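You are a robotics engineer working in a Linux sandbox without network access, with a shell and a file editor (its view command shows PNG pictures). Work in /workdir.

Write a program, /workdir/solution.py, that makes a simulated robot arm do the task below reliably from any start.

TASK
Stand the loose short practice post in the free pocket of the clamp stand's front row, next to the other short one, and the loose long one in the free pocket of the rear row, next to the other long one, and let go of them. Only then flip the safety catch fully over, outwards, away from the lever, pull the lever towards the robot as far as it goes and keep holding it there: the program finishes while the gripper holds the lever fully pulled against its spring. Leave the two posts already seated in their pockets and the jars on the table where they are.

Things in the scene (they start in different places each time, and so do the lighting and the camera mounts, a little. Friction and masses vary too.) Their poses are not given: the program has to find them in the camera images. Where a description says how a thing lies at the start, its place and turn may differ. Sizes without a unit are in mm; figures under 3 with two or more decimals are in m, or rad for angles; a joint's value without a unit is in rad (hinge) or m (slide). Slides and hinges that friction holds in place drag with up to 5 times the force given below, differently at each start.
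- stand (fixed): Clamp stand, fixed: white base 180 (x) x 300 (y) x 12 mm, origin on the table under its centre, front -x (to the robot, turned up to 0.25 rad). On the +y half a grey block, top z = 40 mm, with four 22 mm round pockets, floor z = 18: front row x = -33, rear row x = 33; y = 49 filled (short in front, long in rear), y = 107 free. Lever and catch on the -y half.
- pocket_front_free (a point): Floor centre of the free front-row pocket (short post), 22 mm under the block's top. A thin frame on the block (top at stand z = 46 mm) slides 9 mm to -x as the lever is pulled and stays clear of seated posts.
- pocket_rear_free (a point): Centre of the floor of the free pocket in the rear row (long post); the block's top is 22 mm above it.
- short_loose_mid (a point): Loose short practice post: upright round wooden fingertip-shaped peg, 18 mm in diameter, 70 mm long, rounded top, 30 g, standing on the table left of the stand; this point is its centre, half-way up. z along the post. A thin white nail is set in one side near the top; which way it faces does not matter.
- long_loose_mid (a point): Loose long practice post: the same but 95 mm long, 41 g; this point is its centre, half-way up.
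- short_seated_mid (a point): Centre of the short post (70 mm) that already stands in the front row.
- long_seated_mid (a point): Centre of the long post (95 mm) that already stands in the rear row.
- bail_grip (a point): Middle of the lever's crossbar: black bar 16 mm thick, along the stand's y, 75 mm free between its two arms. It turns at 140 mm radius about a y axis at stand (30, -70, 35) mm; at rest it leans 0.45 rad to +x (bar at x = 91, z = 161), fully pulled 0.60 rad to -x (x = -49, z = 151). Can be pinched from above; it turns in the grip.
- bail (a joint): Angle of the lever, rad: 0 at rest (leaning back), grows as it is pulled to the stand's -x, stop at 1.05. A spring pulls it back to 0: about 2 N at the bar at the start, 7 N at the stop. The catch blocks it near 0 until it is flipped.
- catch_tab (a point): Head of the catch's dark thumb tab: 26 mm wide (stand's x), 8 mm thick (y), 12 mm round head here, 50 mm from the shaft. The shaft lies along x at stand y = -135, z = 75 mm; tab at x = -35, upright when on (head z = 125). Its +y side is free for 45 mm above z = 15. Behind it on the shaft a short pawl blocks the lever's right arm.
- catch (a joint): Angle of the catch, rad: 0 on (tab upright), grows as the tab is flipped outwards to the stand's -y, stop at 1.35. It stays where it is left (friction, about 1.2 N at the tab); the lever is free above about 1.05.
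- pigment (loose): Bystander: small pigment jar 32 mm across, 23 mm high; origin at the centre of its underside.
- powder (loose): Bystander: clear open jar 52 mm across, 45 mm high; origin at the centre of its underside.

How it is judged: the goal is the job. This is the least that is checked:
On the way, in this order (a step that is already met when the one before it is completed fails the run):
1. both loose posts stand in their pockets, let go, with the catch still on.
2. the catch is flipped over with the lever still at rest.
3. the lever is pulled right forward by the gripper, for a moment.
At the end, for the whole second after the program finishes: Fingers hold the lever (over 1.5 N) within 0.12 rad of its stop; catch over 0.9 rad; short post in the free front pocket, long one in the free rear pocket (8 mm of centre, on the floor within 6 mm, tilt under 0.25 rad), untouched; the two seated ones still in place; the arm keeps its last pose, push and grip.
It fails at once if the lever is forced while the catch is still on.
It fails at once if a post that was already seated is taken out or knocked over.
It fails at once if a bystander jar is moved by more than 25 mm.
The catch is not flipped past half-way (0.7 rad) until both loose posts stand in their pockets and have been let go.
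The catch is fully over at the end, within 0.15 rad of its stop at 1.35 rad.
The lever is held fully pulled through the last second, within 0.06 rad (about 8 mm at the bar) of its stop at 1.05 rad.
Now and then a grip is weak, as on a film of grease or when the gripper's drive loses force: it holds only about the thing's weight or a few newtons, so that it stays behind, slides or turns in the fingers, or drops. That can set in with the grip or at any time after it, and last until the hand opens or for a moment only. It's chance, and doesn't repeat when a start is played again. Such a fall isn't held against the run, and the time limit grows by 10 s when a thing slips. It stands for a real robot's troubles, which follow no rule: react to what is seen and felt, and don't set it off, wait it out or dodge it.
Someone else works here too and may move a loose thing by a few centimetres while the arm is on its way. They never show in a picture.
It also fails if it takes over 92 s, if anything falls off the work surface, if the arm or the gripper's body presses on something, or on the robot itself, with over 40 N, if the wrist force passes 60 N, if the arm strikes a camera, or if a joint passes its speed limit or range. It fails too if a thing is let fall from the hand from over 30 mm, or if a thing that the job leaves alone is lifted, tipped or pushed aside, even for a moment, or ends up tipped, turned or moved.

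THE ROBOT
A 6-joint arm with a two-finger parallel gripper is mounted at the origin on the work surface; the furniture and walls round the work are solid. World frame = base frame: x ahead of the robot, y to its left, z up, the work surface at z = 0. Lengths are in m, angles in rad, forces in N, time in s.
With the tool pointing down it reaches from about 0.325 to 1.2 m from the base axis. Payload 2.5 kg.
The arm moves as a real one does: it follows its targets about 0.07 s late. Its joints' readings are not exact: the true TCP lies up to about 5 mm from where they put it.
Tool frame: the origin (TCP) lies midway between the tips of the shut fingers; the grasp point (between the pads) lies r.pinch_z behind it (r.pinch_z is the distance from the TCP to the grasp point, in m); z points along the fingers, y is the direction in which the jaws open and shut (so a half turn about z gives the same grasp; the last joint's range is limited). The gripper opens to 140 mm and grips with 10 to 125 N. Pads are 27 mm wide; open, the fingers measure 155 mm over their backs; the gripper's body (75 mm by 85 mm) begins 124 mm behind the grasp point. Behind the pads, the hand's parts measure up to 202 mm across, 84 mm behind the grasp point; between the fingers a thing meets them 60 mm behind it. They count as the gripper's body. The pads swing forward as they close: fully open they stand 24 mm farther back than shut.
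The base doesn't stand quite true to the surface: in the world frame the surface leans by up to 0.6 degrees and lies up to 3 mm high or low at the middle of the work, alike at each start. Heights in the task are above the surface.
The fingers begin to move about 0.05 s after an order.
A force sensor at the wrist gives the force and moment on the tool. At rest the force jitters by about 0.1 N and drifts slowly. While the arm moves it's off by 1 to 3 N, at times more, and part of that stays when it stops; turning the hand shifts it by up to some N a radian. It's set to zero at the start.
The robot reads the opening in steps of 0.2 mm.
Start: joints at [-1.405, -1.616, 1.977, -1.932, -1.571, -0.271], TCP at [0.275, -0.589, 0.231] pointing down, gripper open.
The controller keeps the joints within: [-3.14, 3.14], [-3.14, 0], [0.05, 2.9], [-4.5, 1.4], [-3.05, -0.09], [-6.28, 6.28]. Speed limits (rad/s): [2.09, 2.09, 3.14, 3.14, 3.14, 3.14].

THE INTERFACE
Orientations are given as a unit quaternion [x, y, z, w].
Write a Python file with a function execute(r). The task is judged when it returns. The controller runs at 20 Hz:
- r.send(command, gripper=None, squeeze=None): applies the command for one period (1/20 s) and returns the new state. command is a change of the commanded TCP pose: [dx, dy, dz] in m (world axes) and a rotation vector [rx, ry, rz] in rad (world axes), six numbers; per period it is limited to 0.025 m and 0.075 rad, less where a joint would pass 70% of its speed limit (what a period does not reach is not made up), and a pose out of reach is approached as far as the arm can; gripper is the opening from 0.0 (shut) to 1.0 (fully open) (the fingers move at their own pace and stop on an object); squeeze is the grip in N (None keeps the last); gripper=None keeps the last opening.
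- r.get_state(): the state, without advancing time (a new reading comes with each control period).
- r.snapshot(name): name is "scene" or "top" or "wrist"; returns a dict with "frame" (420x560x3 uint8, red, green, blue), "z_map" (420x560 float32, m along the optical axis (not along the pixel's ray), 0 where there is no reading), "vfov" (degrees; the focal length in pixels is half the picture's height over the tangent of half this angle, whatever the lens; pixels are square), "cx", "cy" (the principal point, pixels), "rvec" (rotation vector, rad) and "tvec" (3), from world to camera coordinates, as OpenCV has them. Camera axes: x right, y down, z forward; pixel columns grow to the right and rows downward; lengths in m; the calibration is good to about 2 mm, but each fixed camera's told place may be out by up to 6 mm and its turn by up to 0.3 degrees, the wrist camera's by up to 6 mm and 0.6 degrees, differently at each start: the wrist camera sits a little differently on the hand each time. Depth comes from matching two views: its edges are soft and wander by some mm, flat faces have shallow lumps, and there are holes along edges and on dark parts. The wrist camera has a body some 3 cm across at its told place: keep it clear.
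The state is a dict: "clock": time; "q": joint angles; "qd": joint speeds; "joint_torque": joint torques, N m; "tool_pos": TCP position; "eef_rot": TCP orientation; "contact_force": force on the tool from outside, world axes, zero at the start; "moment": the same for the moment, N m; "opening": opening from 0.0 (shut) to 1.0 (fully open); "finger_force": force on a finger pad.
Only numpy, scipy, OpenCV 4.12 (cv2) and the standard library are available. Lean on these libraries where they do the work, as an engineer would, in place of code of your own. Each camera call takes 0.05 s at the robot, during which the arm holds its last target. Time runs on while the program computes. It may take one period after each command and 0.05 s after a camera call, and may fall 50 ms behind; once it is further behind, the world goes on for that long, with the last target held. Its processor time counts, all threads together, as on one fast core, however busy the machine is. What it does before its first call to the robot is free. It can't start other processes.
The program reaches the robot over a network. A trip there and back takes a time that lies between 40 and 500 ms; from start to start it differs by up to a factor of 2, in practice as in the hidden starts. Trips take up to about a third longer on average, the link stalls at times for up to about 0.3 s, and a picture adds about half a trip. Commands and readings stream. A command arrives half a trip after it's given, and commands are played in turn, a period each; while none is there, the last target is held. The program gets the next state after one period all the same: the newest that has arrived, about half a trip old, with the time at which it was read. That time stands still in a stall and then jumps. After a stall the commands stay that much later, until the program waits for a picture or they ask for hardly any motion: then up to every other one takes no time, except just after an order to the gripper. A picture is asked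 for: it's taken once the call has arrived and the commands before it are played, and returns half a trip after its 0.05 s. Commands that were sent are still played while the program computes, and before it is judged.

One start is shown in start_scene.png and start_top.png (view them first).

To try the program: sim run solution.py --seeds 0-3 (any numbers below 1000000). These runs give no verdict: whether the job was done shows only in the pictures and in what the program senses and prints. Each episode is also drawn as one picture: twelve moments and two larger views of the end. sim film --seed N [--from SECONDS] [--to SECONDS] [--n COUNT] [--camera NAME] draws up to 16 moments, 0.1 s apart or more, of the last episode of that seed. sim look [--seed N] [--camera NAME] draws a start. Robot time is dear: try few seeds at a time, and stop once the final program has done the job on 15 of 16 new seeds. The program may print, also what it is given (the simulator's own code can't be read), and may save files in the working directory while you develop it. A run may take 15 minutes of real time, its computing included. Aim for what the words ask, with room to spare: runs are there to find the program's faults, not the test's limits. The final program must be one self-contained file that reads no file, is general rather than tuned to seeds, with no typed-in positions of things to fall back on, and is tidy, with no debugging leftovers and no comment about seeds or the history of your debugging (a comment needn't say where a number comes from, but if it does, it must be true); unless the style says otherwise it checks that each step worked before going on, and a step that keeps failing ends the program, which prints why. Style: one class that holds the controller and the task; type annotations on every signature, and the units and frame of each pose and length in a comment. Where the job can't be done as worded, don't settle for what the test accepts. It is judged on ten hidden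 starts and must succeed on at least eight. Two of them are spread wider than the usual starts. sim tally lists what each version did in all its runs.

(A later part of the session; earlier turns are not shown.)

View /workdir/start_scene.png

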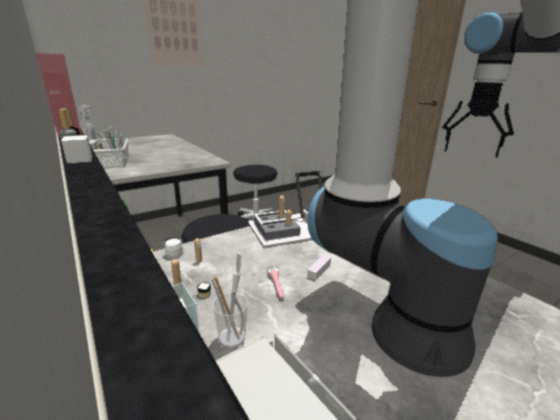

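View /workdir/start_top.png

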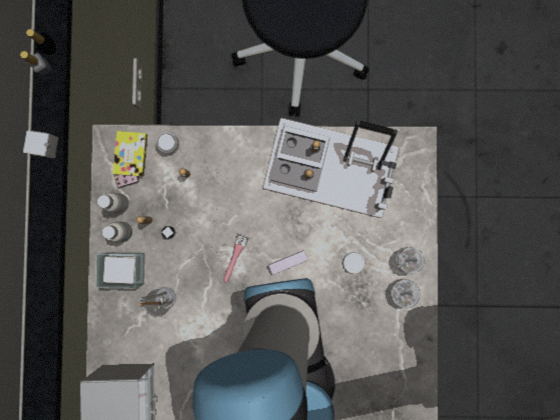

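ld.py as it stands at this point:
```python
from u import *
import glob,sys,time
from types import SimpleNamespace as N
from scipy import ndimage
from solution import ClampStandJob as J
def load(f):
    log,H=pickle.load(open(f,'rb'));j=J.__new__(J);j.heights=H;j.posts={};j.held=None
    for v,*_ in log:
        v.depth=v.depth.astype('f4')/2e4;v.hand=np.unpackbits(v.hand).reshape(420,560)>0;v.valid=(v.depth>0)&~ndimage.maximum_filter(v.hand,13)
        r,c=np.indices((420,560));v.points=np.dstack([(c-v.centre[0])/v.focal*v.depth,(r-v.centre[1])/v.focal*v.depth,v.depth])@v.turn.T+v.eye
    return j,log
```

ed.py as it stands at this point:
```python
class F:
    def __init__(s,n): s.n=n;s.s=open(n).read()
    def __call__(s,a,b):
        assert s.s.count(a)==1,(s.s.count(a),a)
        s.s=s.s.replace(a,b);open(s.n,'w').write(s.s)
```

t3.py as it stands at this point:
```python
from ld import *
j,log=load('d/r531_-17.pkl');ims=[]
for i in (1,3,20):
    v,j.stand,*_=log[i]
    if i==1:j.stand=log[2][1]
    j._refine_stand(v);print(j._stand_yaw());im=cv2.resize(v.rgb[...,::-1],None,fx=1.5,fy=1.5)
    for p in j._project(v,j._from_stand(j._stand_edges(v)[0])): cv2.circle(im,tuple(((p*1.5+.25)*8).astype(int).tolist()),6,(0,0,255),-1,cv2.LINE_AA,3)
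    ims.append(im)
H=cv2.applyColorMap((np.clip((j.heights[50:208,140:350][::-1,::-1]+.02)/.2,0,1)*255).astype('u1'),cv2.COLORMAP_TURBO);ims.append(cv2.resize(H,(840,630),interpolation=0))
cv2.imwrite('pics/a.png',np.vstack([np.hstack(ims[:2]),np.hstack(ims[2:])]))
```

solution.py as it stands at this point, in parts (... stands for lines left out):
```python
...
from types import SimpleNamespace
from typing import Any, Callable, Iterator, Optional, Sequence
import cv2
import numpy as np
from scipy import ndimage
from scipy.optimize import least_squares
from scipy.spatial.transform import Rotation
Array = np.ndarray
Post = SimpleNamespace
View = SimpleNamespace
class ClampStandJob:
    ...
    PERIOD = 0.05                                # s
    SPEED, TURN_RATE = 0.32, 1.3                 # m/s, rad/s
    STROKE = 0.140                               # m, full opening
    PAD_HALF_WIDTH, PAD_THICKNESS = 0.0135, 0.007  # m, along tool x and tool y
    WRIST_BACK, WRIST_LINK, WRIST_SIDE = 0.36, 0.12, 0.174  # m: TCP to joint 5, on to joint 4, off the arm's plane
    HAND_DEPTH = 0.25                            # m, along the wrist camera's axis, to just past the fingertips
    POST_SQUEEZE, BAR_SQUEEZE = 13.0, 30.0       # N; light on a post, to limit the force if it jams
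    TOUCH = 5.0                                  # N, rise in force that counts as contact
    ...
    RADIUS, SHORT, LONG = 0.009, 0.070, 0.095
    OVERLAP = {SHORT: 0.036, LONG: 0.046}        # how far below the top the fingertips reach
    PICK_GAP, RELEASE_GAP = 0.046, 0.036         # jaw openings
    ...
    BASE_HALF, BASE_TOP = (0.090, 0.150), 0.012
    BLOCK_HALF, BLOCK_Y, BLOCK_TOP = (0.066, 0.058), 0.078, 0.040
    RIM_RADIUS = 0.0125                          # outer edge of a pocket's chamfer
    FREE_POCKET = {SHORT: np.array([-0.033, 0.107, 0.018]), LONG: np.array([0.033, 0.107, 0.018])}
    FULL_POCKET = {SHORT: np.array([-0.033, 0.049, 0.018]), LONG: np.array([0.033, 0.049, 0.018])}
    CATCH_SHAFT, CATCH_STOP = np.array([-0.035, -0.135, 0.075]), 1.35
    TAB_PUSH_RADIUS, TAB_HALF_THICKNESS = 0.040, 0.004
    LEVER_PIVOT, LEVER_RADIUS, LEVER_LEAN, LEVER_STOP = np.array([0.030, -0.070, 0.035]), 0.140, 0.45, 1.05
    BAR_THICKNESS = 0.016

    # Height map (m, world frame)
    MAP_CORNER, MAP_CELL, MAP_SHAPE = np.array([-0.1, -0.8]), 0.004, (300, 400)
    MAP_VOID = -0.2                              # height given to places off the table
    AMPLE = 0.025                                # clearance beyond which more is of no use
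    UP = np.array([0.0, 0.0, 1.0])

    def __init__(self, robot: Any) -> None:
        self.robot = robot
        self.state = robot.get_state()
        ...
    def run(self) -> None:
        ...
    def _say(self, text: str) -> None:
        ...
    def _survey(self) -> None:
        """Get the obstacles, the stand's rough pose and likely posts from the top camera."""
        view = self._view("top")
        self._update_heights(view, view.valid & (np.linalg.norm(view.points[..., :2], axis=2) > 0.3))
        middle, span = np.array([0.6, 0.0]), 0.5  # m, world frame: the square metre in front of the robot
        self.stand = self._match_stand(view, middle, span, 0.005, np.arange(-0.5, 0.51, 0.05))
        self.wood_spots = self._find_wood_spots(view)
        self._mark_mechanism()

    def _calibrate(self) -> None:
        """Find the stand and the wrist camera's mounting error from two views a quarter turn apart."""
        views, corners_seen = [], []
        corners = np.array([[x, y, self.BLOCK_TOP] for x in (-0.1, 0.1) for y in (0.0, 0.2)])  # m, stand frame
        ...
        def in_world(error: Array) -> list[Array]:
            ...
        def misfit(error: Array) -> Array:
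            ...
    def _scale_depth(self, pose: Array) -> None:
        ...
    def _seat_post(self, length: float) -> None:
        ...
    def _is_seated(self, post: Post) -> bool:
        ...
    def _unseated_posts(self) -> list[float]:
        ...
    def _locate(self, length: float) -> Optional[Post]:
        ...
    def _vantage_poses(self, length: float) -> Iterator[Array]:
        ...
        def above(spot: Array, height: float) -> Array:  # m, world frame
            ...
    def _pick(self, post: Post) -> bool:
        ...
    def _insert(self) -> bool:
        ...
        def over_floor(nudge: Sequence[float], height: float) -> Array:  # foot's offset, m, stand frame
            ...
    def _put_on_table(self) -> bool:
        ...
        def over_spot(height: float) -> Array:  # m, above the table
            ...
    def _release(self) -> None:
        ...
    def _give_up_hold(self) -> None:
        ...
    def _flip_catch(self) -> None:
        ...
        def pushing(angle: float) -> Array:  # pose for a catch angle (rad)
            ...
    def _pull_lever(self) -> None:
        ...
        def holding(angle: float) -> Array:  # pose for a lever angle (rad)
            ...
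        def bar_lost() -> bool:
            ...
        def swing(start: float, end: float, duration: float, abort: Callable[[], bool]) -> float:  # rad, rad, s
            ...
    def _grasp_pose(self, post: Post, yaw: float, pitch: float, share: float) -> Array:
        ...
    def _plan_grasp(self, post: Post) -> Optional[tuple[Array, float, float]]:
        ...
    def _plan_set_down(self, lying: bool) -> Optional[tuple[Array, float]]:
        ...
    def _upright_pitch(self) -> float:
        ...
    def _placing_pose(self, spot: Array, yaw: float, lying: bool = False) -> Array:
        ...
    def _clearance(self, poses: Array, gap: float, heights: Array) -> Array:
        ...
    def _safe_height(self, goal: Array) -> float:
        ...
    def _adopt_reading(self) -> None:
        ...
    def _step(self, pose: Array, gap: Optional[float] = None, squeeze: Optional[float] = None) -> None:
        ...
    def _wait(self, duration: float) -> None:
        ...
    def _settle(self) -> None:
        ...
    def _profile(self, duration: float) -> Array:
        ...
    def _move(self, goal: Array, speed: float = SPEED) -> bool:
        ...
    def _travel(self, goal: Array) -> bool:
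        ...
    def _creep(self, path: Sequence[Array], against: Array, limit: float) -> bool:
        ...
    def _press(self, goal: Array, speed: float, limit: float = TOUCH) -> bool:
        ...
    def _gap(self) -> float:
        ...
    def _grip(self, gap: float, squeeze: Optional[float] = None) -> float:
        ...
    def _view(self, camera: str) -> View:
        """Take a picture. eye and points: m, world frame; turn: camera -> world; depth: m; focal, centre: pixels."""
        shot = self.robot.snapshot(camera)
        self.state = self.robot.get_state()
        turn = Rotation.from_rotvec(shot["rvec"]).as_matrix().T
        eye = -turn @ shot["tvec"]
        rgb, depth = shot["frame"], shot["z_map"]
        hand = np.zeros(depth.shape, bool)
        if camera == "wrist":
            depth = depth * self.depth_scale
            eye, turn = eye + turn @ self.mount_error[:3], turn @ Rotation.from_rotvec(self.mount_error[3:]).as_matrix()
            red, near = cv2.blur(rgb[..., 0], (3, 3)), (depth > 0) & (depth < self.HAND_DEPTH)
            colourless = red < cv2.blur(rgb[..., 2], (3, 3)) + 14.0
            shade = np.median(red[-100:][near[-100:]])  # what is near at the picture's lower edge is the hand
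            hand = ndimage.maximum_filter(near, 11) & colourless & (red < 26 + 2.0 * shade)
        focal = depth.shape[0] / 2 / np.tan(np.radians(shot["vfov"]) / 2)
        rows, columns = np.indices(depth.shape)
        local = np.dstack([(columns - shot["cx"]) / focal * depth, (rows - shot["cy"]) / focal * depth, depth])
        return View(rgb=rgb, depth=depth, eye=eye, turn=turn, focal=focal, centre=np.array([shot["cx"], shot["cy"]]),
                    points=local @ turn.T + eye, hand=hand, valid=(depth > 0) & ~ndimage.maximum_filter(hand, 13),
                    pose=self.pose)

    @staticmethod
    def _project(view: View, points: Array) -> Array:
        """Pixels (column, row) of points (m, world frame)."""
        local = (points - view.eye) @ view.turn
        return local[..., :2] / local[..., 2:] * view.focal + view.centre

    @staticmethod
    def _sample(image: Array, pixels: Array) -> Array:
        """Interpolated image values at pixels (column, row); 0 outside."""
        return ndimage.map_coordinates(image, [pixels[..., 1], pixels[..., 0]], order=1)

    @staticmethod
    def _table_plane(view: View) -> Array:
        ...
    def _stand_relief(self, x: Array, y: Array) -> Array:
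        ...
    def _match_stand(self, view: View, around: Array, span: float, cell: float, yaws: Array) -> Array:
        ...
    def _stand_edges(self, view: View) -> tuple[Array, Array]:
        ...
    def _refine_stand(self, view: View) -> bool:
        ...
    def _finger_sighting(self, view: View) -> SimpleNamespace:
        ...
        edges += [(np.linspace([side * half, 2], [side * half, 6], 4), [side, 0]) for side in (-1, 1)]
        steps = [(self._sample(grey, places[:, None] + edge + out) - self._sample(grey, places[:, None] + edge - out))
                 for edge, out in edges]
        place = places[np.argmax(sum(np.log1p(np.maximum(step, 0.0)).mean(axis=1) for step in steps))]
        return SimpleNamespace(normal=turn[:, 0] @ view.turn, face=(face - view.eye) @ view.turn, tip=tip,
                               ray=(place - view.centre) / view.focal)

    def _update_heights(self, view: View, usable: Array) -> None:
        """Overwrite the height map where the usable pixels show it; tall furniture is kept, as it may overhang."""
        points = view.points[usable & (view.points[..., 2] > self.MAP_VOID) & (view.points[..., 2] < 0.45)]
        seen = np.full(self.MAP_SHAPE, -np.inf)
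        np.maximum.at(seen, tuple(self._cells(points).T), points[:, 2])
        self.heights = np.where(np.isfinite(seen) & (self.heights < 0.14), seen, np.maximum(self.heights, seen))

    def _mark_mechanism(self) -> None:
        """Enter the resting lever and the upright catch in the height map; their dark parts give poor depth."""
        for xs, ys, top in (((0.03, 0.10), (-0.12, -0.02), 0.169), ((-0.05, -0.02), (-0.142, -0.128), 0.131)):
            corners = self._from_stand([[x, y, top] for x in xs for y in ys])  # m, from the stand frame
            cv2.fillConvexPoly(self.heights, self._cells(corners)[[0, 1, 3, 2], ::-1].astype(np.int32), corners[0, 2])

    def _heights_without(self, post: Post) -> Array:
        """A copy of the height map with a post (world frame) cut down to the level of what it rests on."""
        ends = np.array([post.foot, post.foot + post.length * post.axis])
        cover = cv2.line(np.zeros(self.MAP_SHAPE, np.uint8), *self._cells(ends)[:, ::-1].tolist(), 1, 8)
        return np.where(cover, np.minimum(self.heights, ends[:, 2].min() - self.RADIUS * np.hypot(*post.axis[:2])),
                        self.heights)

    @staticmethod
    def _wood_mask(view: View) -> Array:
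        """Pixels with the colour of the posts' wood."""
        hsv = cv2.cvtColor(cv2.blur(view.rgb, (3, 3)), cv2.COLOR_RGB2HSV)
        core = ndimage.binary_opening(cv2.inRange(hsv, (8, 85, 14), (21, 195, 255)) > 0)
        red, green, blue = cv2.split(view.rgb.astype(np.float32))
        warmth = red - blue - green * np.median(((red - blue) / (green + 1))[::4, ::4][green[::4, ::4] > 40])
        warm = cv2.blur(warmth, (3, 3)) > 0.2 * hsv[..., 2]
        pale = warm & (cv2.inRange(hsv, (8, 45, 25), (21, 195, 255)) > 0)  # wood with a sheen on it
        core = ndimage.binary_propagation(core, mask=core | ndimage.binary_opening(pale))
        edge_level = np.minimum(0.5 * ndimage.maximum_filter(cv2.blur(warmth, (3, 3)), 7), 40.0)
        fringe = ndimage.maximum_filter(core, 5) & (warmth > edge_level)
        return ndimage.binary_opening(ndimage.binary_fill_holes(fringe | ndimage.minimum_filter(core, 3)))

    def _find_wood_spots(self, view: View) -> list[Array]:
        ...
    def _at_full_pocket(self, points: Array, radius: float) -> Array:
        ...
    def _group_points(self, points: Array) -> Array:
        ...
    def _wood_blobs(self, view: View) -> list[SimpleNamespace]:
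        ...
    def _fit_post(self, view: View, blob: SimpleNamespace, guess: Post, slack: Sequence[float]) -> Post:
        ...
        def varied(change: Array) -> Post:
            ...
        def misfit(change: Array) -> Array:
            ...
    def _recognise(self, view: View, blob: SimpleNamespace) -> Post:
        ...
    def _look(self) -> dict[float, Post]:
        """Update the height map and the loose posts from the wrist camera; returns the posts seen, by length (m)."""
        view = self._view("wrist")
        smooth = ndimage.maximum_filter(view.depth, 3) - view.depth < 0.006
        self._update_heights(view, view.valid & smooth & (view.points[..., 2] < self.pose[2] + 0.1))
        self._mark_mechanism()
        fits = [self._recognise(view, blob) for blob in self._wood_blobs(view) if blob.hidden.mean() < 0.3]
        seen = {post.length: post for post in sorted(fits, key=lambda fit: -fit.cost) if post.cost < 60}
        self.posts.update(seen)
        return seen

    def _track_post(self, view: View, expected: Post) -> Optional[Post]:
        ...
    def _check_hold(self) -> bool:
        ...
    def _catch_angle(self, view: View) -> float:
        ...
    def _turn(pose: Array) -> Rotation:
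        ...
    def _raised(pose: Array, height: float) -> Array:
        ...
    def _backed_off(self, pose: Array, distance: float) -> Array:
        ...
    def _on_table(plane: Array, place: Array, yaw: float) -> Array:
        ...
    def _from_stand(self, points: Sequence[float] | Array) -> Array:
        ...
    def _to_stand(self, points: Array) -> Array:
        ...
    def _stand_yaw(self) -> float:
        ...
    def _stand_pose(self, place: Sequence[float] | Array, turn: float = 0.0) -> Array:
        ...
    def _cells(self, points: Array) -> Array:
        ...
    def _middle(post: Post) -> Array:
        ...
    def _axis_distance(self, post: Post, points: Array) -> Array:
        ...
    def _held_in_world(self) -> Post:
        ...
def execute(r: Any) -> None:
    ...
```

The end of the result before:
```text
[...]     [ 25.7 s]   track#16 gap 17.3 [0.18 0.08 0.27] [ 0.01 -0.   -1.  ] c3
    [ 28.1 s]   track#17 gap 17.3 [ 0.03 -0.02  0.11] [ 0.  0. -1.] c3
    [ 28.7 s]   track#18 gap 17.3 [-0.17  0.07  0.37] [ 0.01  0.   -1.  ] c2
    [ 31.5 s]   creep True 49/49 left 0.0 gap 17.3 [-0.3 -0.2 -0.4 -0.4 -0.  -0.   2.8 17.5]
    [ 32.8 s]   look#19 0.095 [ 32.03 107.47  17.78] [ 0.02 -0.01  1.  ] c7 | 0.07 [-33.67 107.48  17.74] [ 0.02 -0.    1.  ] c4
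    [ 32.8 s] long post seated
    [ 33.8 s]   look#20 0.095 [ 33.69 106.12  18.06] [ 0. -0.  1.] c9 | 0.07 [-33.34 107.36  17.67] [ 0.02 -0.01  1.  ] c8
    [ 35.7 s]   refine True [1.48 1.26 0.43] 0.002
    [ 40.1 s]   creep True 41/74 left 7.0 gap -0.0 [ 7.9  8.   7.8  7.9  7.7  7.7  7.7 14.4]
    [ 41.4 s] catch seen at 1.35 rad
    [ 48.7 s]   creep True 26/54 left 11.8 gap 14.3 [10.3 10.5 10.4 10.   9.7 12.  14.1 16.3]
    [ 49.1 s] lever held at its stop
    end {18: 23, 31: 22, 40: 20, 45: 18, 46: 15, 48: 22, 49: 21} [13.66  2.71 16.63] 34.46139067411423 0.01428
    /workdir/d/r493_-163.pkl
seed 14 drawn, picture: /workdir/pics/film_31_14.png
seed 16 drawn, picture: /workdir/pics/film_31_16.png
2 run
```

```bash
cd /workdir; md5sum solution.py; sim run solution.py --seeds 100-103; sim run solution.py --seeds 104-107
```

```text
944ae84831f99c999f00dd4a21c7fe1e  solution.py
seed 100: ran (50.2 s, 1.39 s of it while the program computed)
  peaks (forces smoothed over 0.04 s; joint_speed as a share of its limit): {'wrist_N': 21.12, 'joint_speed': 0.44}
  printed:
    [ 18.8 s] short post seated
    [ 33.1 s] long post seated
    [ 41.2 s] catch seen at 1.36 rad
    [ 48.8 s] lever held at its stop
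seed 101: ran (50.4 s, 1.12 s of it while the program computed)
  peaks (forces smoothed over 0.04 s; joint_speed as a share of its limit): {'wrist_N': 21.83, 'joint_speed': 0.45}
  printed:
    [ 18.5 s] short post seated
    [ 34.1 s] long post seated
    [ 41.8 s] catch seen at 1.35 rad
    [ 49.1 s] lever held at its stop
seed 102: ran (52.74 s, 1.36 s of it while the program computed)
  peaks (forces smoothed over 0.04 s; joint_speed as a share of its limit): {'wrist_N': 22.61, 'joint_speed': 0.45}; upsets: ['short_loose was moved 26 mm at 7.7 s']
  printed:
    [ 22.1 s] short post seated
    [ 36.3 s] long post seated
    [ 44.0 s] catch seen at 1.35 rad
    [ 51.4 s] lever held at its stop
seed 103: ran (34.31 s, 1.35 s of it while the program computed)
  peaks (forces smoothed over 0.04 s; joint_speed as a share of its limit): {'wrist_N': 19.95, 'joint_speed': 0.45}; upsets: ['short_loose was moved 18 mm at 3.7 s']
  printed:
    [ 19.0 s] short post seated
    [ 21.7 s] no room for the hand at the long post; leaving it for now
    [ 26.1 s] no room for the hand at the long post; leaving it for now
    [ 30.6 s] no room for the hand at the long post; leaving it for now
    Stopped: the posts could not both be brought into their pockets
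seed 100 drawn, picture: /workdir/pics/film_35_100.png
seed 101 drawn, picture: /workdir/pics/film_35_101.png
seed 102 drawn, picture: /workdir/pics/film_35_102.png
seed 103 drawn, picture: /workdir/pics/film_35_103.png
4 run
seed 104: ran (50.96 s, 1.28 s of it while the program computed)
  peaks (forces smoothed over 0.04 s; joint_speed as a share of its limit): {'wrist_N': 22.23, 'joint_speed': 0.44}
  printed:
    [ 20.6 s] short post seated
    [ 34.0 s] long post seated
    [ 41.9 s] catch seen at 1.36 rad
    [ 49.6 s] lever held at its stop
seed 105: ran (51.62 s, 1.45 s of it while the program computed)
  peaks (forces smoothed over 0.04 s; joint_speed as a share of its limit): {'wrist_N': 25.03, 'joint_speed': 0.46}; upsets: ['short_loose was moved 29 mm at 8.8 s']
  printed:
    [ 21.2 s] short post seated
    [ 34.9 s] long post seated
    [ 42.6 s] catch seen at 1.35 rad
    [ 50.2 s] lever held at its stop
seed 106: ran (38.66 s, 1.53 s of it while the program computed)
  peaks (forces smoothed over 0.04 s; joint_speed as a share of its limit): {'wrist_N': 20.25, 'joint_speed': 0.55}
  printed:
    [ 23.1 s] short post seated
    [ 25.2 s] no room for the hand at the long post; leaving it for now
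    [ 29.7 s] no room for the hand at the long post; leaving it for now
    [ 34.6 s] no room for the hand at the long post; leaving it for now
    Stopped: the posts could not both be brought into their pockets
seed 107: ran (49.4 s, 1.41 s of it while the program computed)
  peaks (forces smoothed over 0.04 s; joint_speed as a share of its limit): {'wrist_N': 23.54, 'joint_speed': 0.46}
  printed:
    [ 18.5 s] short post seated
    [ 32.8 s] long post seated
    [ 40.7 s] catch seen at 1.35 rad
    [ 48.0 s] lever held at its stop
seed 104 drawn, picture: /workdir/pics/film_39_104.png
seed 105 drawn, picture: /workdir/pics/film_39_105.png
seed 106 drawn, picture: /workdir/pics/film_39_106.png
seed 107 drawn, picture: /workdir/pics/film_39_107.png
4 run
```

View /workdir/pics/film_35_103.png

```bash
cd /workdir; cat > stop.py <<'E'

Dev0=Dev
class Dev(Dev0):
    def _plan_grasp(s,p):
        r=super()._plan_grasp(p)
        if p.length>.08: raise RuntimeError(f'{p.foot*1e3} {p.axis}')
        return r
E
cat solution.py devtail.py stop.py > dev.py; sim run dev.py --seeds 103,106 | grep 'seed\|look\|grasp (\|None\|Error\|pkl'
```

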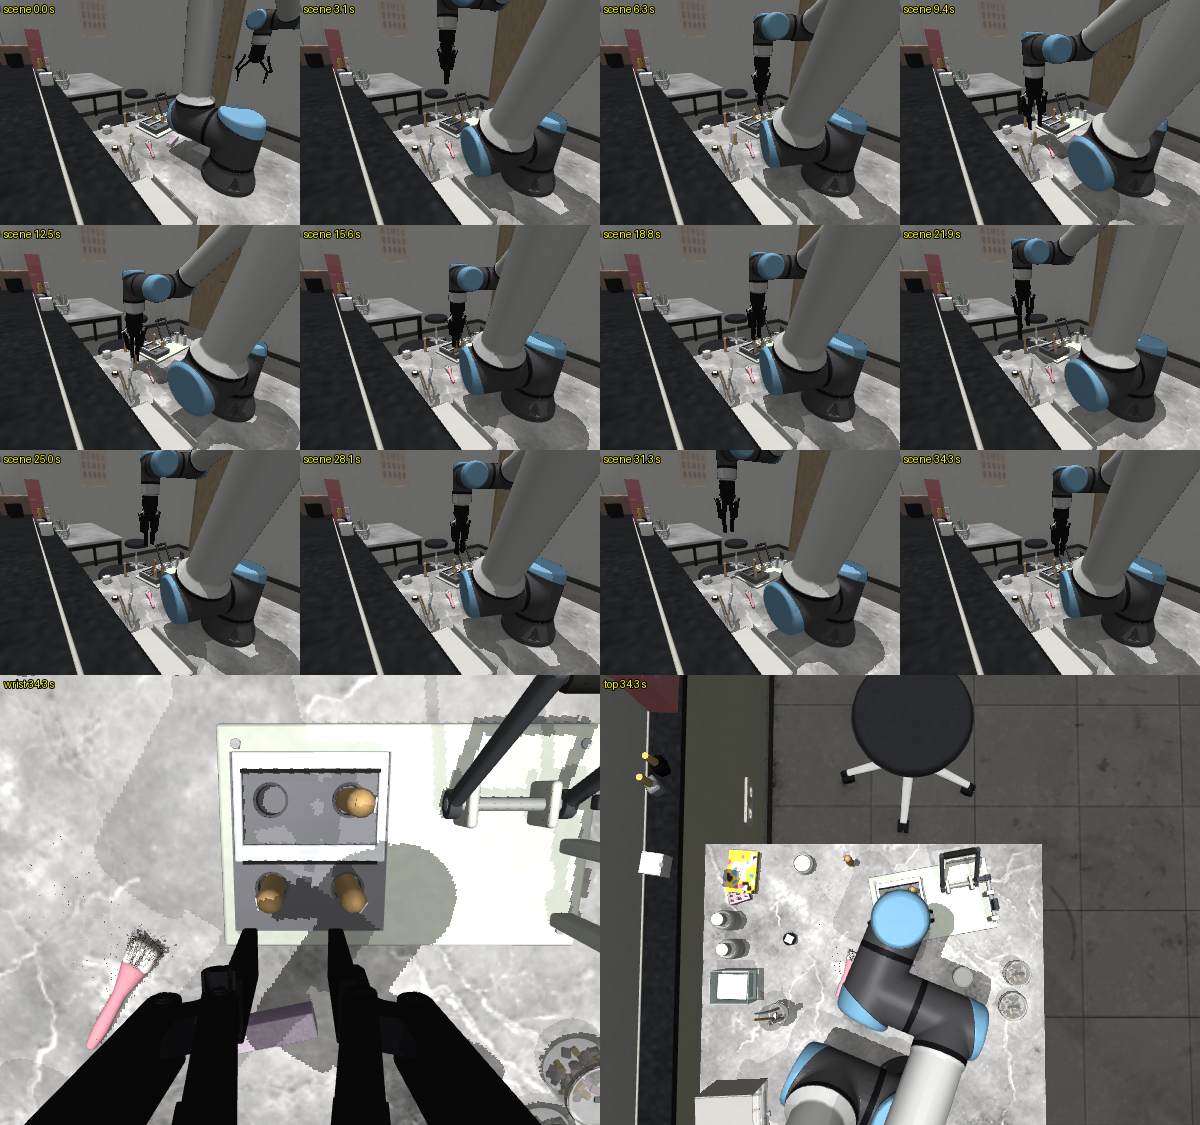

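```text
seed 103: ran (23.31 s, 1.02 s of it while the program computed)
    [  8.1 s]   look#6 0.07 [-45.02 263.95  -0.66] [ 0. -0.  1.] c9
    [  8.1 s]   grasp (array([0.39, 0.19, 0.04, 0.  , 0.  ]), np.float64(0.62), 0.046)
    [  8.1 s]   grasp (array([0.39, 0.19, 0.04, 0.  , 0.  ]), np.float64(0.62), 0.046)
    [  9.5 s]   look#7 0.07 [-44.52 263.87  -0.96] [ 0. -0.  1.] c10
    [ 19.1 s]   look#12 0.07 [-32.99 107.16  17.33] [ 0.02 -0.    1.  ] c9
    [ 20.5 s]   look#13 0.07 [-34.42 107.2   17.43] [ 0.01 -0.    1.  ] c8
    [ 21.9 s]   look#14 0.095 [136.31 189.09  -0.84] [ 0. -0.  1.] c15
    [ 21.9 s]   grasp None
        if self._plan_grasp(post) is None:
        if p.length>.08: raise RuntimeError(f'{p.foot*1e3} {p.axis}')
    RuntimeError: [576.73 145.55   1.14] [ 0. -0.  1.]
    /workdir/d/r475_-64.pkl
seed 106: ran (26.3 s, 1.02 s of it while the program computed)
    [  8.3 s]   look#6 0.07 [ 31.41 359.03  -0.51] [ 0. -0.  1.] c8 | 0.095 [ 43.35 211.68  -0.57] [ 0. -0.  1.] c7
    [  8.3 s]   grasp (array([0.58, 0.25, 0.04, 1.22, 0.  ]), np.float64(0.62), 0.046)
    [  8.3 s]   grasp (array([0.58, 0.25, 0.04, 1.22, 0.  ]), np.float64(0.62), 0.046)
    [ 11.3 s]   look#7 0.07 [ 30.61 358.12  -1.09] [ 0. -0.  1.] c11
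    [ 22.8 s]   look#12 0.07 [-31.94 106.92  17.65] [ 0.   -0.01  1.  ] c8 | 0.095 [ 44.23 211.14  -0.34] [ 0. -0.  1.] c7
    [ 24.9 s]   look#13 0.095 [ 42.83 211.87  -0.44] [ 0. -0.  1.] c12 | 0.07 [-33.63 107.32  16.4 ] [-0.   -0.01  1.  ] c11
    [ 24.9 s]   grasp None
        if self._plan_grasp(post) is None:
        if p.length>.08: raise RuntimeError(f'{p.foot*1e3} {p.axis}')
    RuntimeError: [586.25 107.42   1.68] [ 0. -0.  1.]
    /workdir/d/r539_-103.pkl
seed 103 drawn, picture: /workdir/pics/film_41_103.png
seed 106 drawn, picture: /workdir/pics/film_41_106.png
```

```bash
cd /workdir; cat > t7.py <<'E'
from ld import *
for f,p in (('475_-64',[.5767,.1455]),('539_-103',[.586,.1074])):
    j,log=load(f'd/r{f}.pkl');a,b=j._cells(np.array(p));print((j.heights[a-9:a+14,b-10:b+11][::-1,::-1]*1e3).astype(int))
E
python3 t7.py
```

```text
[[-199 -199 -199 -199 -199 -199 -199 -199 -199 -199  -20  -21  -33 -199 -199 -199  -26  -22  -17  -25  -19]
 [   3    2    1    1    2    2    2    2    3    2    3    3    3    3    1    3    2    3    2    2    1]
 [   3    2    3    4    3    3    3    3    3    3    3    3    2    3    2    3    3    3    3    2    2]
 [   3    2    3    4    3    3    3    3    3    3    3    3    2    2    3    3    3    3    3    2    2]
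 [   3    3    2    3    3    4    4    3    3    3    2    3    2    2    3    3    3    4    3    3    3]
 [   3    3    3    3    3    3    3    3    3    3    2    2    2    3    3    3    3    4    4    3    2]
 [   4    3    3    3    3    3    4    4    3    2    2    4    3    3    2    3    3    3    4    3    3]
 [   3    3    3    3    3    3    2    4    3    2    3    2    2    3    3    2    4    2    2    2    2]
 [   3    4    4    3    2    2    3    3    3    2    3    2    2    3    3    4    3    3    2    2    3]
 [   3    3    3    3    3    3    2    3    3    2    2    3    4    3    3    3    2    2    3    3    2]
 [   3    3    3    4    4    3    3    3    2   55   82    3    3    3    3    3    3    3    2    3    3]
 [   3    4    4    3    3    3    3    3   89   93   95   94    3    3    3    3    2    2    2    3    3]
 [   3    3    3    4    4    3    4    6   92   96   98   97   83    3    3    3    2    3    3    3    4]
 [   3    3    3    3    3    3    3    8   93   97   98   96   81    5    2    3    2    2    2    3    3]
 [   3    3  195  195    4    4    3    7   84   96   97   95   83    6    3    3    2    2    2    2    2]
 [   3  168  193  194    3    3    5    3   17   84   85   80    3    8    3    3    2    2    3    3    4]
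 [   4  160  160  181    3    2    4    2    2    2    3   65    3    9    4    4    3    3    3    3    2]
 [ 157    3    3    2    2    3    7    7    3    3    3   45    3    8    5    3    3    3    3    3    3]
 [ 143    3  141    3    3    3    8   11    4    3    3    4    3    7    4    3    3    3    3    3    3]
 [   4    4  143    3    3    2    7    7    4    4    3    3    3    8    3    2    2    2    3    3    3]
 [   4    3    3    3    3    3    3    4    7    5    4    6    8    6    3    4    3    3    3    4    3]
 [   3    3    3    3    3    3    3    3    4    7    7    7    3    3    3    2    2    2    3    3    3]
 [   3    3    4    3    3    4    3    3    3    3    3    3    4    3    3    2    3    4    3    3    4]]
[[-195 -195 -195 -195 -195 -195 -195 -195 -195  -70 -195 -195 -195 -195 -195 -195 -195 -195 -195 -195 -116]
 [ -28 -195 -195  -48 -195  -28  -34  -29  -30  -33 -195 -195 -195 -195 -195  -21  -25  -27  -36 -195 -195]
 [-195    0    1   -1    0 -195 -195 -195    0    0 -195  -17    0    0  -12   -5   -4    1  -28  -33 -195]
 [   1    1    2    3    2    2    1    1    2    0    1    1    1    2    2    2    2    1    2    2    3]
 [   3    4    3    2    3    3    2    2    3    3    3    3    1    2    2    3    2    2    2    3    2]
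 [   4    3    3    3    2    2    1    2    2    3    4    3    2    2    2    2    3    2    2    3    4]
 [   3    3    3    3    2    3    2    2    2    2    3    3    2    3    3    2    2    5    2    2    2]
 [   3    3    3    3    2    2    3    3    3    3    3    3    2    2    2    2    2    3    2    3    3]
 [   3    3    3    2    2    4    3    3    3    2    3    2    2    2    3    3    3    3    3    2    2]
 [   2    3    3    2    2    3    3    2    4    4    3    3    2    2    2    2    3    2    2    3    2]
 [   3    2    3    3    2    3    3    3    5   11   73   74    4    3    2    2    2    2    2    3    2]
 [   3    3    2    2    3    3    3    3   16   91   96   95   95    4    3    3    3    2    2    3    2]
 [   3    3    3    4    3    3    4    6   10   95   97   97   95    6    3    3    2    2    2    2    2]
 [   3    3    3    2    3    3    4    8   12   97   98   98   95    8    4    3    3    2    2    3    2]
 [   4    3    3    2  206  237  236    9   78   84   93   94   77    3    8  246  244    3    2    3    3]
 [   3    4    3    3  206  197  211    8   11    9  177  201  202  203  199  199    3  217    2    2    3]
 [   3    4    3  193    4    3  202    5    4    3  167  170    2    4  190  215    3    3    3    2    3]
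 [   4    3    3    4  174  197  200    6    3    4    2    2    2  150  146  214  175  177  212    2    3]
 [   3    4    3    3    2  189    2    7    6    4  157    3    2    6    2    3    3    3    3    2    3]
 [   4    3    4    3    3    2    3    3    5    6  151    7    7    3    3  182    3    3    3    2    2]
 [   3    3    3    3    2    3    4    2    2    2    3    4    3    3    3    4    4    3    3    2    2]
 [   4    3    3    3    3    3    3    2    2    3    2    3    3    3    4    3    3    2    2    2    3]
 [   3    3    3    3    3    3    3    4    3    3    3    2    2    3    4    3    2    3    2    2    2]]
```

```bash
cd /workdir; python3 - <<'E'
from ed import F
rep=F('solution.py')
def between(a,b,new):
    s=rep.s;i=s.index(a);rep(s[i:s.index(b,i)],new)
between("    def _update_heights","    def _mark_mechanism",'''    def _update_heights(self, view: View, usable: Array) -> None:
        """Clear the height map where a view sees through it, and overwrite it where the usable pixels show it.
        Tall, broad things are furniture and are kept, as they may overhang what is seen."""
        broad = ndimage.binary_opening(ndimage.maximum_filter(self.heights > 0.25, 5), np.ones((13, 13)))
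        cells = np.argwhere(~broad & (self.heights > 0.02))
        tops = np.c_[self.MAP_CORNER + self.MAP_CELL * cells, self.heights[tuple(cells.T)] - 0.008]  # m, world frame
        nearest = ndimage.minimum_filter(np.where(view.valid, view.depth, 0.0), 3)
        gone = self._sample(nearest, self._project(view, tops)) > abs((tops - view.eye) @ view.turn[:, 2]) + 0.015
        self.heights[tuple(cells[gone].T)] = self.MAP_VOID

        points = view.points[usable & (view.points[..., 2] > self.MAP_VOID) & (view.points[..., 2] < 0.45)]
        seen = np.full(self.MAP_SHAPE, -np.inf)
        np.maximum.at(seen, tuple(self._cells(points).T), points[:, 2])
        self.heights = np.where(np.isfinite(seen) & ~broad, seen, np.maximum(self.heights, seen))

''')
rep("# height given to places off the table","# height given to places that are off the table or unknown")
rep("""        self.wood_spots = self._find_wood_spots(view)
        self._mark_mechanism()
""","""        self.wood_spots = self._find_wood_spots(view)
        for row, column in map(self._cells, self.wood_spots):  # from afar, depth overshoots around a slim post
            around = self.heights[row - 13:row + 14, column - 13:column + 14]
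            if np.mean(around > self.LONG) < 0.15:
                np.minimum(around, self.LONG, out=around)
        self._mark_mechanism()
""")
E
cat > t8.py <<'E'
from ld import *
ims=[]
for f in sorted(glob.glob('d/r*.pkl')):
    j,log=load(f);j.heights=np.full(j.MAP_SHAPE,j.MAP_VOID);j._view=lambda c:log[0][0];j._survey();rb=j._from_stand([0,.078,0])
    k=6 if log[1][0].pose[2]>.25 else 4;j.stand=log[k][1];sh=j._from_stand([0,.078,0])-rb;j.heights=ndimage.shift(j.heights,sh[:2]/.004,order=0,mode='nearest')+sh[2];out=[];n=0
    for v,j.stand,held,_ in log[k:]:
        if held is not None or v.eye[2]>1 or v.pose[2]<.07 or j._to_stand(v.pose[:3])[1]<0: continue
        j._view=lambda c:v;j.pose=v.pose
        for p in j._look().values():
            if not j._is_seated(p) and np.linalg.norm(p.foot[:2]-v.pose[:2])<.2:
                r=j._plan_grasp(p);out.append(r and ('' if p.axis[2]>.9 else 'L')+str(int(j._clearance(r[0][None],r[2],j._heights_without(p))[0]*1e3)))
    print(f,*out);ims.append(cv2.resize(cv2.applyColorMap((np.clip((j.heights[50:208,140:350][::-1,::-1]+.02)/.3,0,1)*255).astype('u1'),cv2.COLORMAP_TURBO),None,fx=2,fy=2,interpolation=0))
ims=(ims+[ims[0]*0]*16)[:16];cv2.imwrite('pics/a.png',np.vstack([np.hstack(ims[i:i+4]) for i in(0,4,8,12)]))
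E
python3 t8.py; cp solution.py s_bak.py; python3 - <<'E'
from ed import F
rep=F('solution.py');s=rep.s;i=s.index("        for row, column in map(self._cells, self.wood");rep(s[i:s.index("        self._mark_mechanism()",i)],"")
E
echo without cap; python3 t8.py
```

View /workdir/pics/a.png

```text
d/r461_6.pkl 25 25 25 17 L9 25 12 14 25 25 25 25
d/r475_-64.pkl 25 25 None
d/r489_-141.pkl 25 25 25 25 25 25 25 20 L25 L25 14 25
d/r493_-163.pkl 25 25 25 25 23
d/r497_-58.pkl 25 24 25 L9 25 21 21 25 25 25
d/r526_-16.pkl 25 23 25 25 25
d/r532_-67.pkl 25 25 19 14 15 15
d/r533_-14.pkl 25 25 25 L-2 L25 9 25 25 14 12 21
d/r533_-66.pkl 25 25 18 25 L6 19 25 25 20
d/r534_-76.pkl 20 25 25 L10 25 L10 25 L11 25 L6 L8 25
d/r538_-84.pkl 22 25 25 L9 25
d/r539_-103.pkl 25 None 13 25 None
d/r539_-83.pkl 23 25 22 22 25 25 25 25 25
without cap
d/r461_6.pkl 25 25 25 17 L9 25 12 14 25 25 25 25
d/r475_-64.pkl 25 25 None
d/r489_-141.pkl 25 25 25 25 25 25 25 20 L25 L25 14 25
d/r493_-163.pkl 25 25 25 25 23
d/r497_-58.pkl 25 24 25 L9 25 21 21 25 25 25
d/r526_-16.pkl 25 23 25 25 25
d/r532_-67.pkl 25 25 19 14 15 15
d/r533_-14.pkl 25 25 25 L-2 L25 9 25 25 14 12 21
d/r533_-66.pkl 25 25 18 25 L6 19 25 25 20
d/r534_-76.pkl 20 25 25 L10 25 L10 25 L11 25 L6 L8 25
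d/r538_-84.pkl 22 25 25 L9 25
d/r539_-103.pkl 25 None 13 25 None
d/r539_-83.pkl 23 25 22 22 25 25 25 25 25
```

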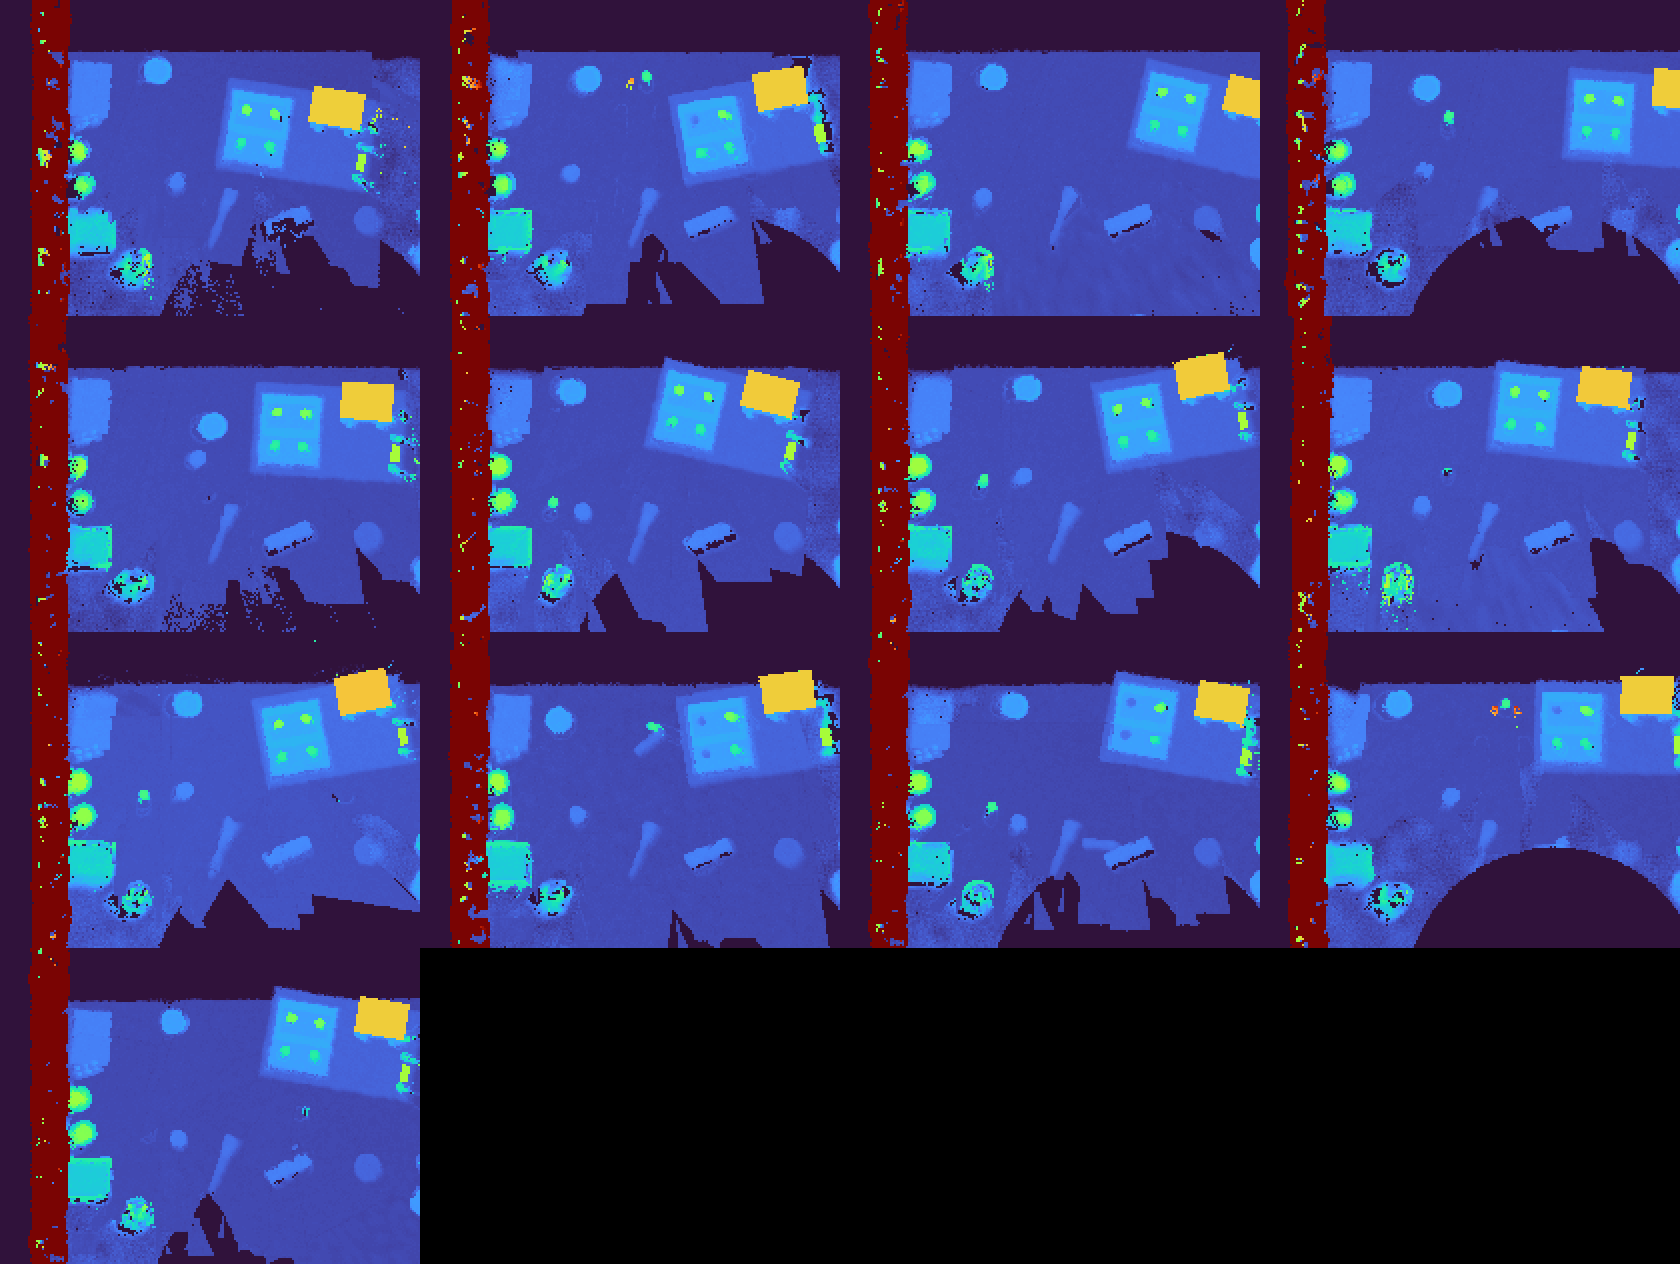

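```bash
cd /workdir; cat > t9.py <<'E'
from ld import *
ims=[]
for f,i in (('475_-64',14),('539_-103',13),('539_-103',6)):
    j,log=load(f'd/r{f}.pkl');v=log[i][0];im=((v.rgb[...,::-1]/255)**.6*255).astype('u1');b=im.copy();b[v.hand]=(255,0,0);k=v.valid&(v.points[...,2]>.13);b[k]=(0,0,255);ims.append(np.vstack([im,b]));print(np.median(v.rgb[k],0),np.median(v.rgb[v.hand],0))
cv2.imwrite('pics/a.png',np.hstack(ims))
E
python3 t9.py
```

View /workdir/pics/a.png

```text
[39.5 41.  40. ] [5. 6. 6.]
[76. 75. 74.] [18. 18. 19.]
[79. 78. 77.] [14. 14. 15.]
```

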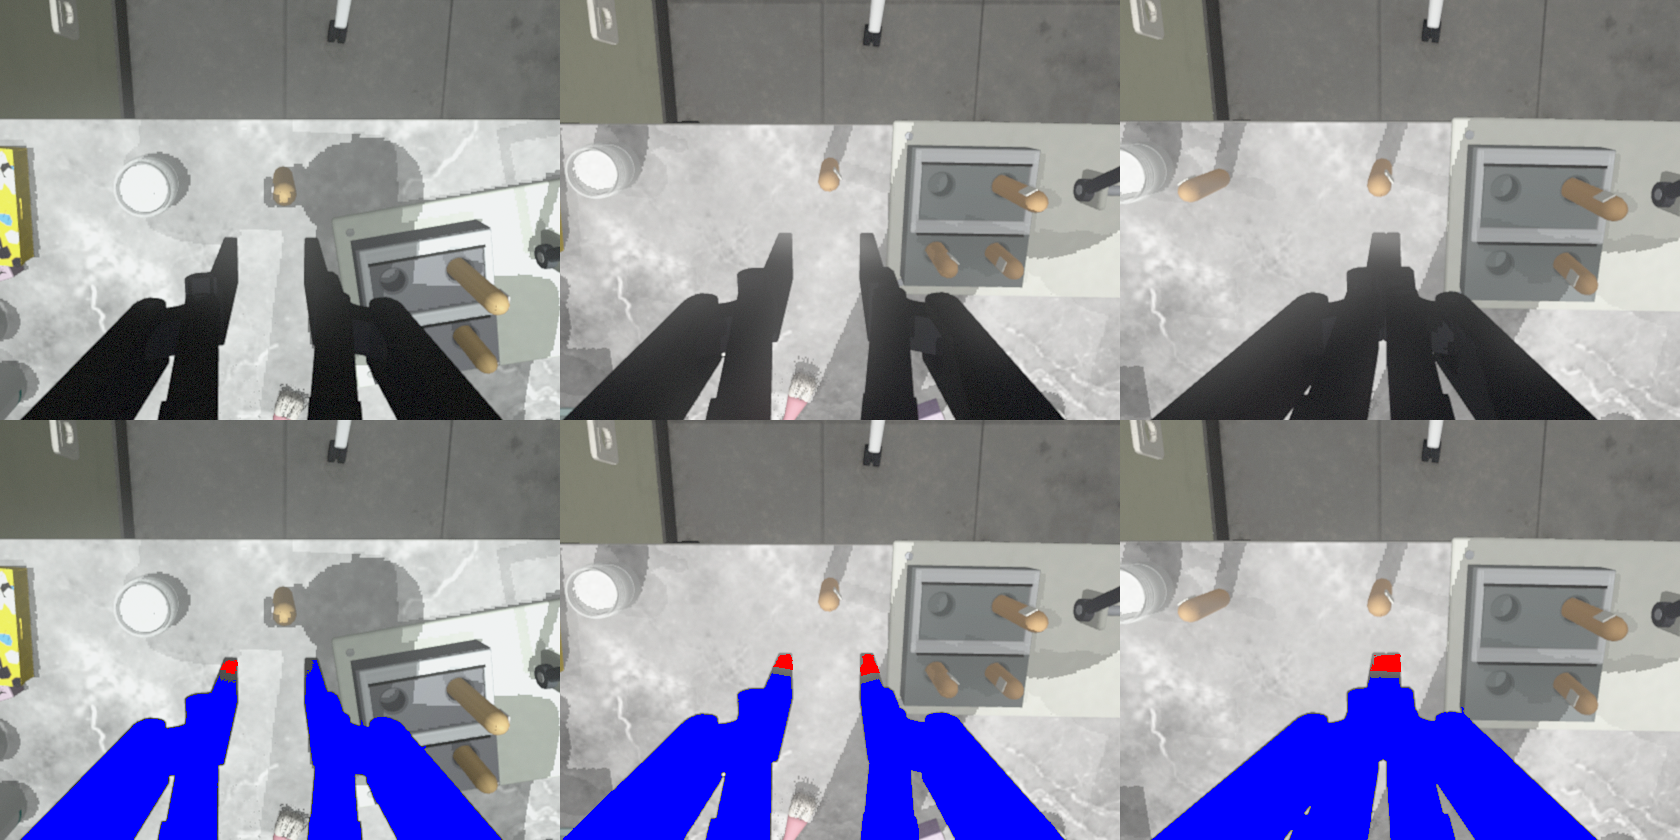

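```bash
cd /workdir; cp solution.py s_old.py; python3 - <<'E'
from ed import F
rep=F('solution.py')
def between(a,b,new):
    s=rep.s;i=s.index(a);rep(s[i:s.index(b,i)],new)
between("        rgb, depth = shot","    @staticmethod\n    def _project",'''        depth = shot["z_map"]
        if camera == "wrist":
            depth = depth * self.depth_scale
            eye, turn = eye + turn @ self.mount_error[:3], turn @ Rotation.from_rotvec(self.mount_error[3:]).as_matrix()
        focal = depth.shape[0] / 2 / np.tan(np.radians(shot["vfov"]) / 2)
        rows, columns = np.indices(depth.shape)
        local = np.dstack([(columns - shot["cx"]) / focal * depth, (rows - shot["cy"]) / focal * depth, depth])
        view = View(rgb=shot["frame"], depth=depth, points=local @ turn.T + eye, eye=eye, turn=turn, focal=focal,
                    centre=np.array([shot["cx"], shot["cy"]]), pose=self.pose)
        view.hand = self._hand_mask(view) if camera == "wrist" else np.zeros(depth.shape, bool)
        view.valid = (depth > 0) & ~ndimage.maximum_filter(view.hand, 13)
        return view

    def _hand_mask(self, view: View) -> Array:
        """Pixels of a wrist view that show the hand: by their place or, as depth has holes there, by their darkness."""
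        x, y, z = np.moveaxis((view.points - view.pose[:3]) @ self._turn(view.pose).as_matrix(), 2, 0)  # m, tool frame
        inside = (view.depth > 0) & (abs(x) < 0.035) & (abs(y) < 0.11) & (z < 0.008)
        red, _, blue = cv2.split(cv2.blur(view.rgb, (3, 3)))
        return (red < blue + 14.0) & (inside | (ndimage.maximum_filter(inside, 11) & (red < 30)))

''')
between("    @staticmethod\n    def _wood_mask","        edge_level",'''    def _wood_mask(self, view: View) -> Array:
        """Pixels with the colour of the posts' wood."""
        hsv = cv2.cvtColor(cv2.blur(view.rgb, (3, 3)), cv2.COLOR_RGB2HSV)
        red, green, blue = cv2.split(view.rgb.astype(np.float32))
        x, y, z = np.moveaxis(self._to_stand(view.points), 2, 0)  # m, stand frame
        warmth = red - blue - green * np.median(((red - blue) / (green + 1))[abs(z) < 0.008])  # against the table's
        smooth = cv2.blur(warmth, (3, 3))
        # Sheen and glare make wood pale. Clear of the table and the stand, a faint warmth is enough to go by.
        raised = (view.depth > 0) & (z > np.where((abs(x) < 0.1) & (abs(y) < 0.16), 0.052, 0.008))
        faint = raised & (smooth > 10) & (cv2.inRange(hsv, (8, 22, 25), (21, 195, 255)) > 0)
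        pale = (smooth > 0.2 * hsv[..., 2]) & (cv2.inRange(hsv, (8, 45, 25), (21, 195, 255)) > 0)
        core = ndimage.binary_opening((cv2.inRange(hsv, (8, 85, 14), (21, 195, 255)) > 0) | (faint & (smooth > 15)))
        core = ndimage.binary_propagation(core, mask=ndimage.binary_opening(core | pale | faint))
''')
E
cat > t10.py <<'E'
from ld import *
import copy,s_old
from multiprocessing import Pool
def posts(j,v): return [p for p in (j._recognise(v,b) for b in j._wood_blobs(v) if b.hidden.mean()<.3) if p.cost<60]
def job(f):
    j,log=load(f);o=s_old.ClampStandJob.__new__(s_old.ClampStandJob);res=[]
    j.stand=o.stand=log[6][1];sp=(len(o._find_wood_spots(log[0][0])),len(j._find_wood_spots(log[0][0])))
    for v,st,held,_ in log[6:]:
        if v.eye[2]>1: continue
        j.stand=o.stand=st;j.held=held;j.pose=v.pose
        if held is not None: e=j._held_in_world();get=lambda a,w:[p for p in [a._track_post(w,e)] if p]
        else: get=posts
        ref=[p for p in get(o,v) if np.linalg.norm(p.foot[:2]-v.pose[:2])<.09]
        if not ref: continue
        c=j._project(v,j._middle(ref[0]));r,u=np.indices((420,560));g=np.exp(-((u-c[0])**2+(r-c[1])**2)/2/55**2)[...,None];row=[held is not None]
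        for a in (0,.3,.45):
            w=copy.copy(v);w.rgb=(v.rgb+a*g*(255.-v.rgb)).astype('u1')
            for m in (o,j):
                if m is j: w.hand=j._hand_mask(w)
                row.append(min([np.linalg.norm((p.foot-ref[0].foot)[:2])*1e3 for p in get(m,w) if p.length==ref[0].length]+[99]))
        res.append(row)
    return res,sp
out=Pool(4).map(job,sorted(glob.glob('d/r*.pkl')));print([o[1] for o in out]);A=np.array(sum((o[0] for o in out),[]))
for h in(0,1):
    B=A[A[:,0]==h,1:];print('held' if h else 'free',len(B),'(old,new) x glare 0,.3,.45: missed',(B>10).sum(0),'>1mm',((B>1)&(B<10)).sum(0),'median',np.median(B,0))
E
OMP_NUM_THREADS=1 python3 t10.py; sed -i 's/        j._view=lambda c:v;/        v.hand=j._hand_mask(v);v.valid=(v.depth>0)\&~ndimage.maximum_filter(v.hand,13);j._view=lambda c:v;/' t8.py; python3 t8.py
```

```text
[(5, 6), (4, 5), (4, 7), (2, 3), (4, 4), (4, 4), (5, 7), (5, 7), (5, 7), (3, 4), (5, 7), (4, 5), (5, 7)]
free 120 (old,new) x glare 0,.3,.45: missed [  0  21  91  26 117  35] >1mm [ 0  0  2  8  0 15] median [ 0.      0.0321 99.      0.1732 99.      0.5486]
held 92 (old,new) x glare 0,.3,.45: missed [ 0  0 66  0 88  0] >1mm [0 1 1 6 0 2] median [ 0.      0.0339 31.323   0.1354 99.      0.1639]
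d/r461_6.pkl 25 25 25 17 L9 25 12 14 25 25 25 25
d/r475_-64.pkl 25 25 25
d/r489_-141.pkl 25 25 25 25 25 25 25 20 L25 L25 14 25
d/r493_-163.pkl 25 25 25 25 23
d/r497_-58.pkl 25 24 25 L9 14 25 21 21 25 25 25
d/r526_-16.pkl 25 23 25 25 25
d/r532_-67.pkl 25 25 19 14 15 15
d/r533_-14.pkl 25 25 25 L-2 L25 9 25 25 14 12 21
d/r533_-66.pkl 25 25 18 25 L7 19 25 25 20
d/r534_-76.pkl 20 25 25 L10 25 L10 25 L11 25 L14 L14 L8 25 L16
d/r538_-84.pkl 22 25 25 L9 25
d/r539_-103.pkl 25 25 25 25 25
d/r539_-83.pkl 23 25 22 22 25 25 25 25 25
```

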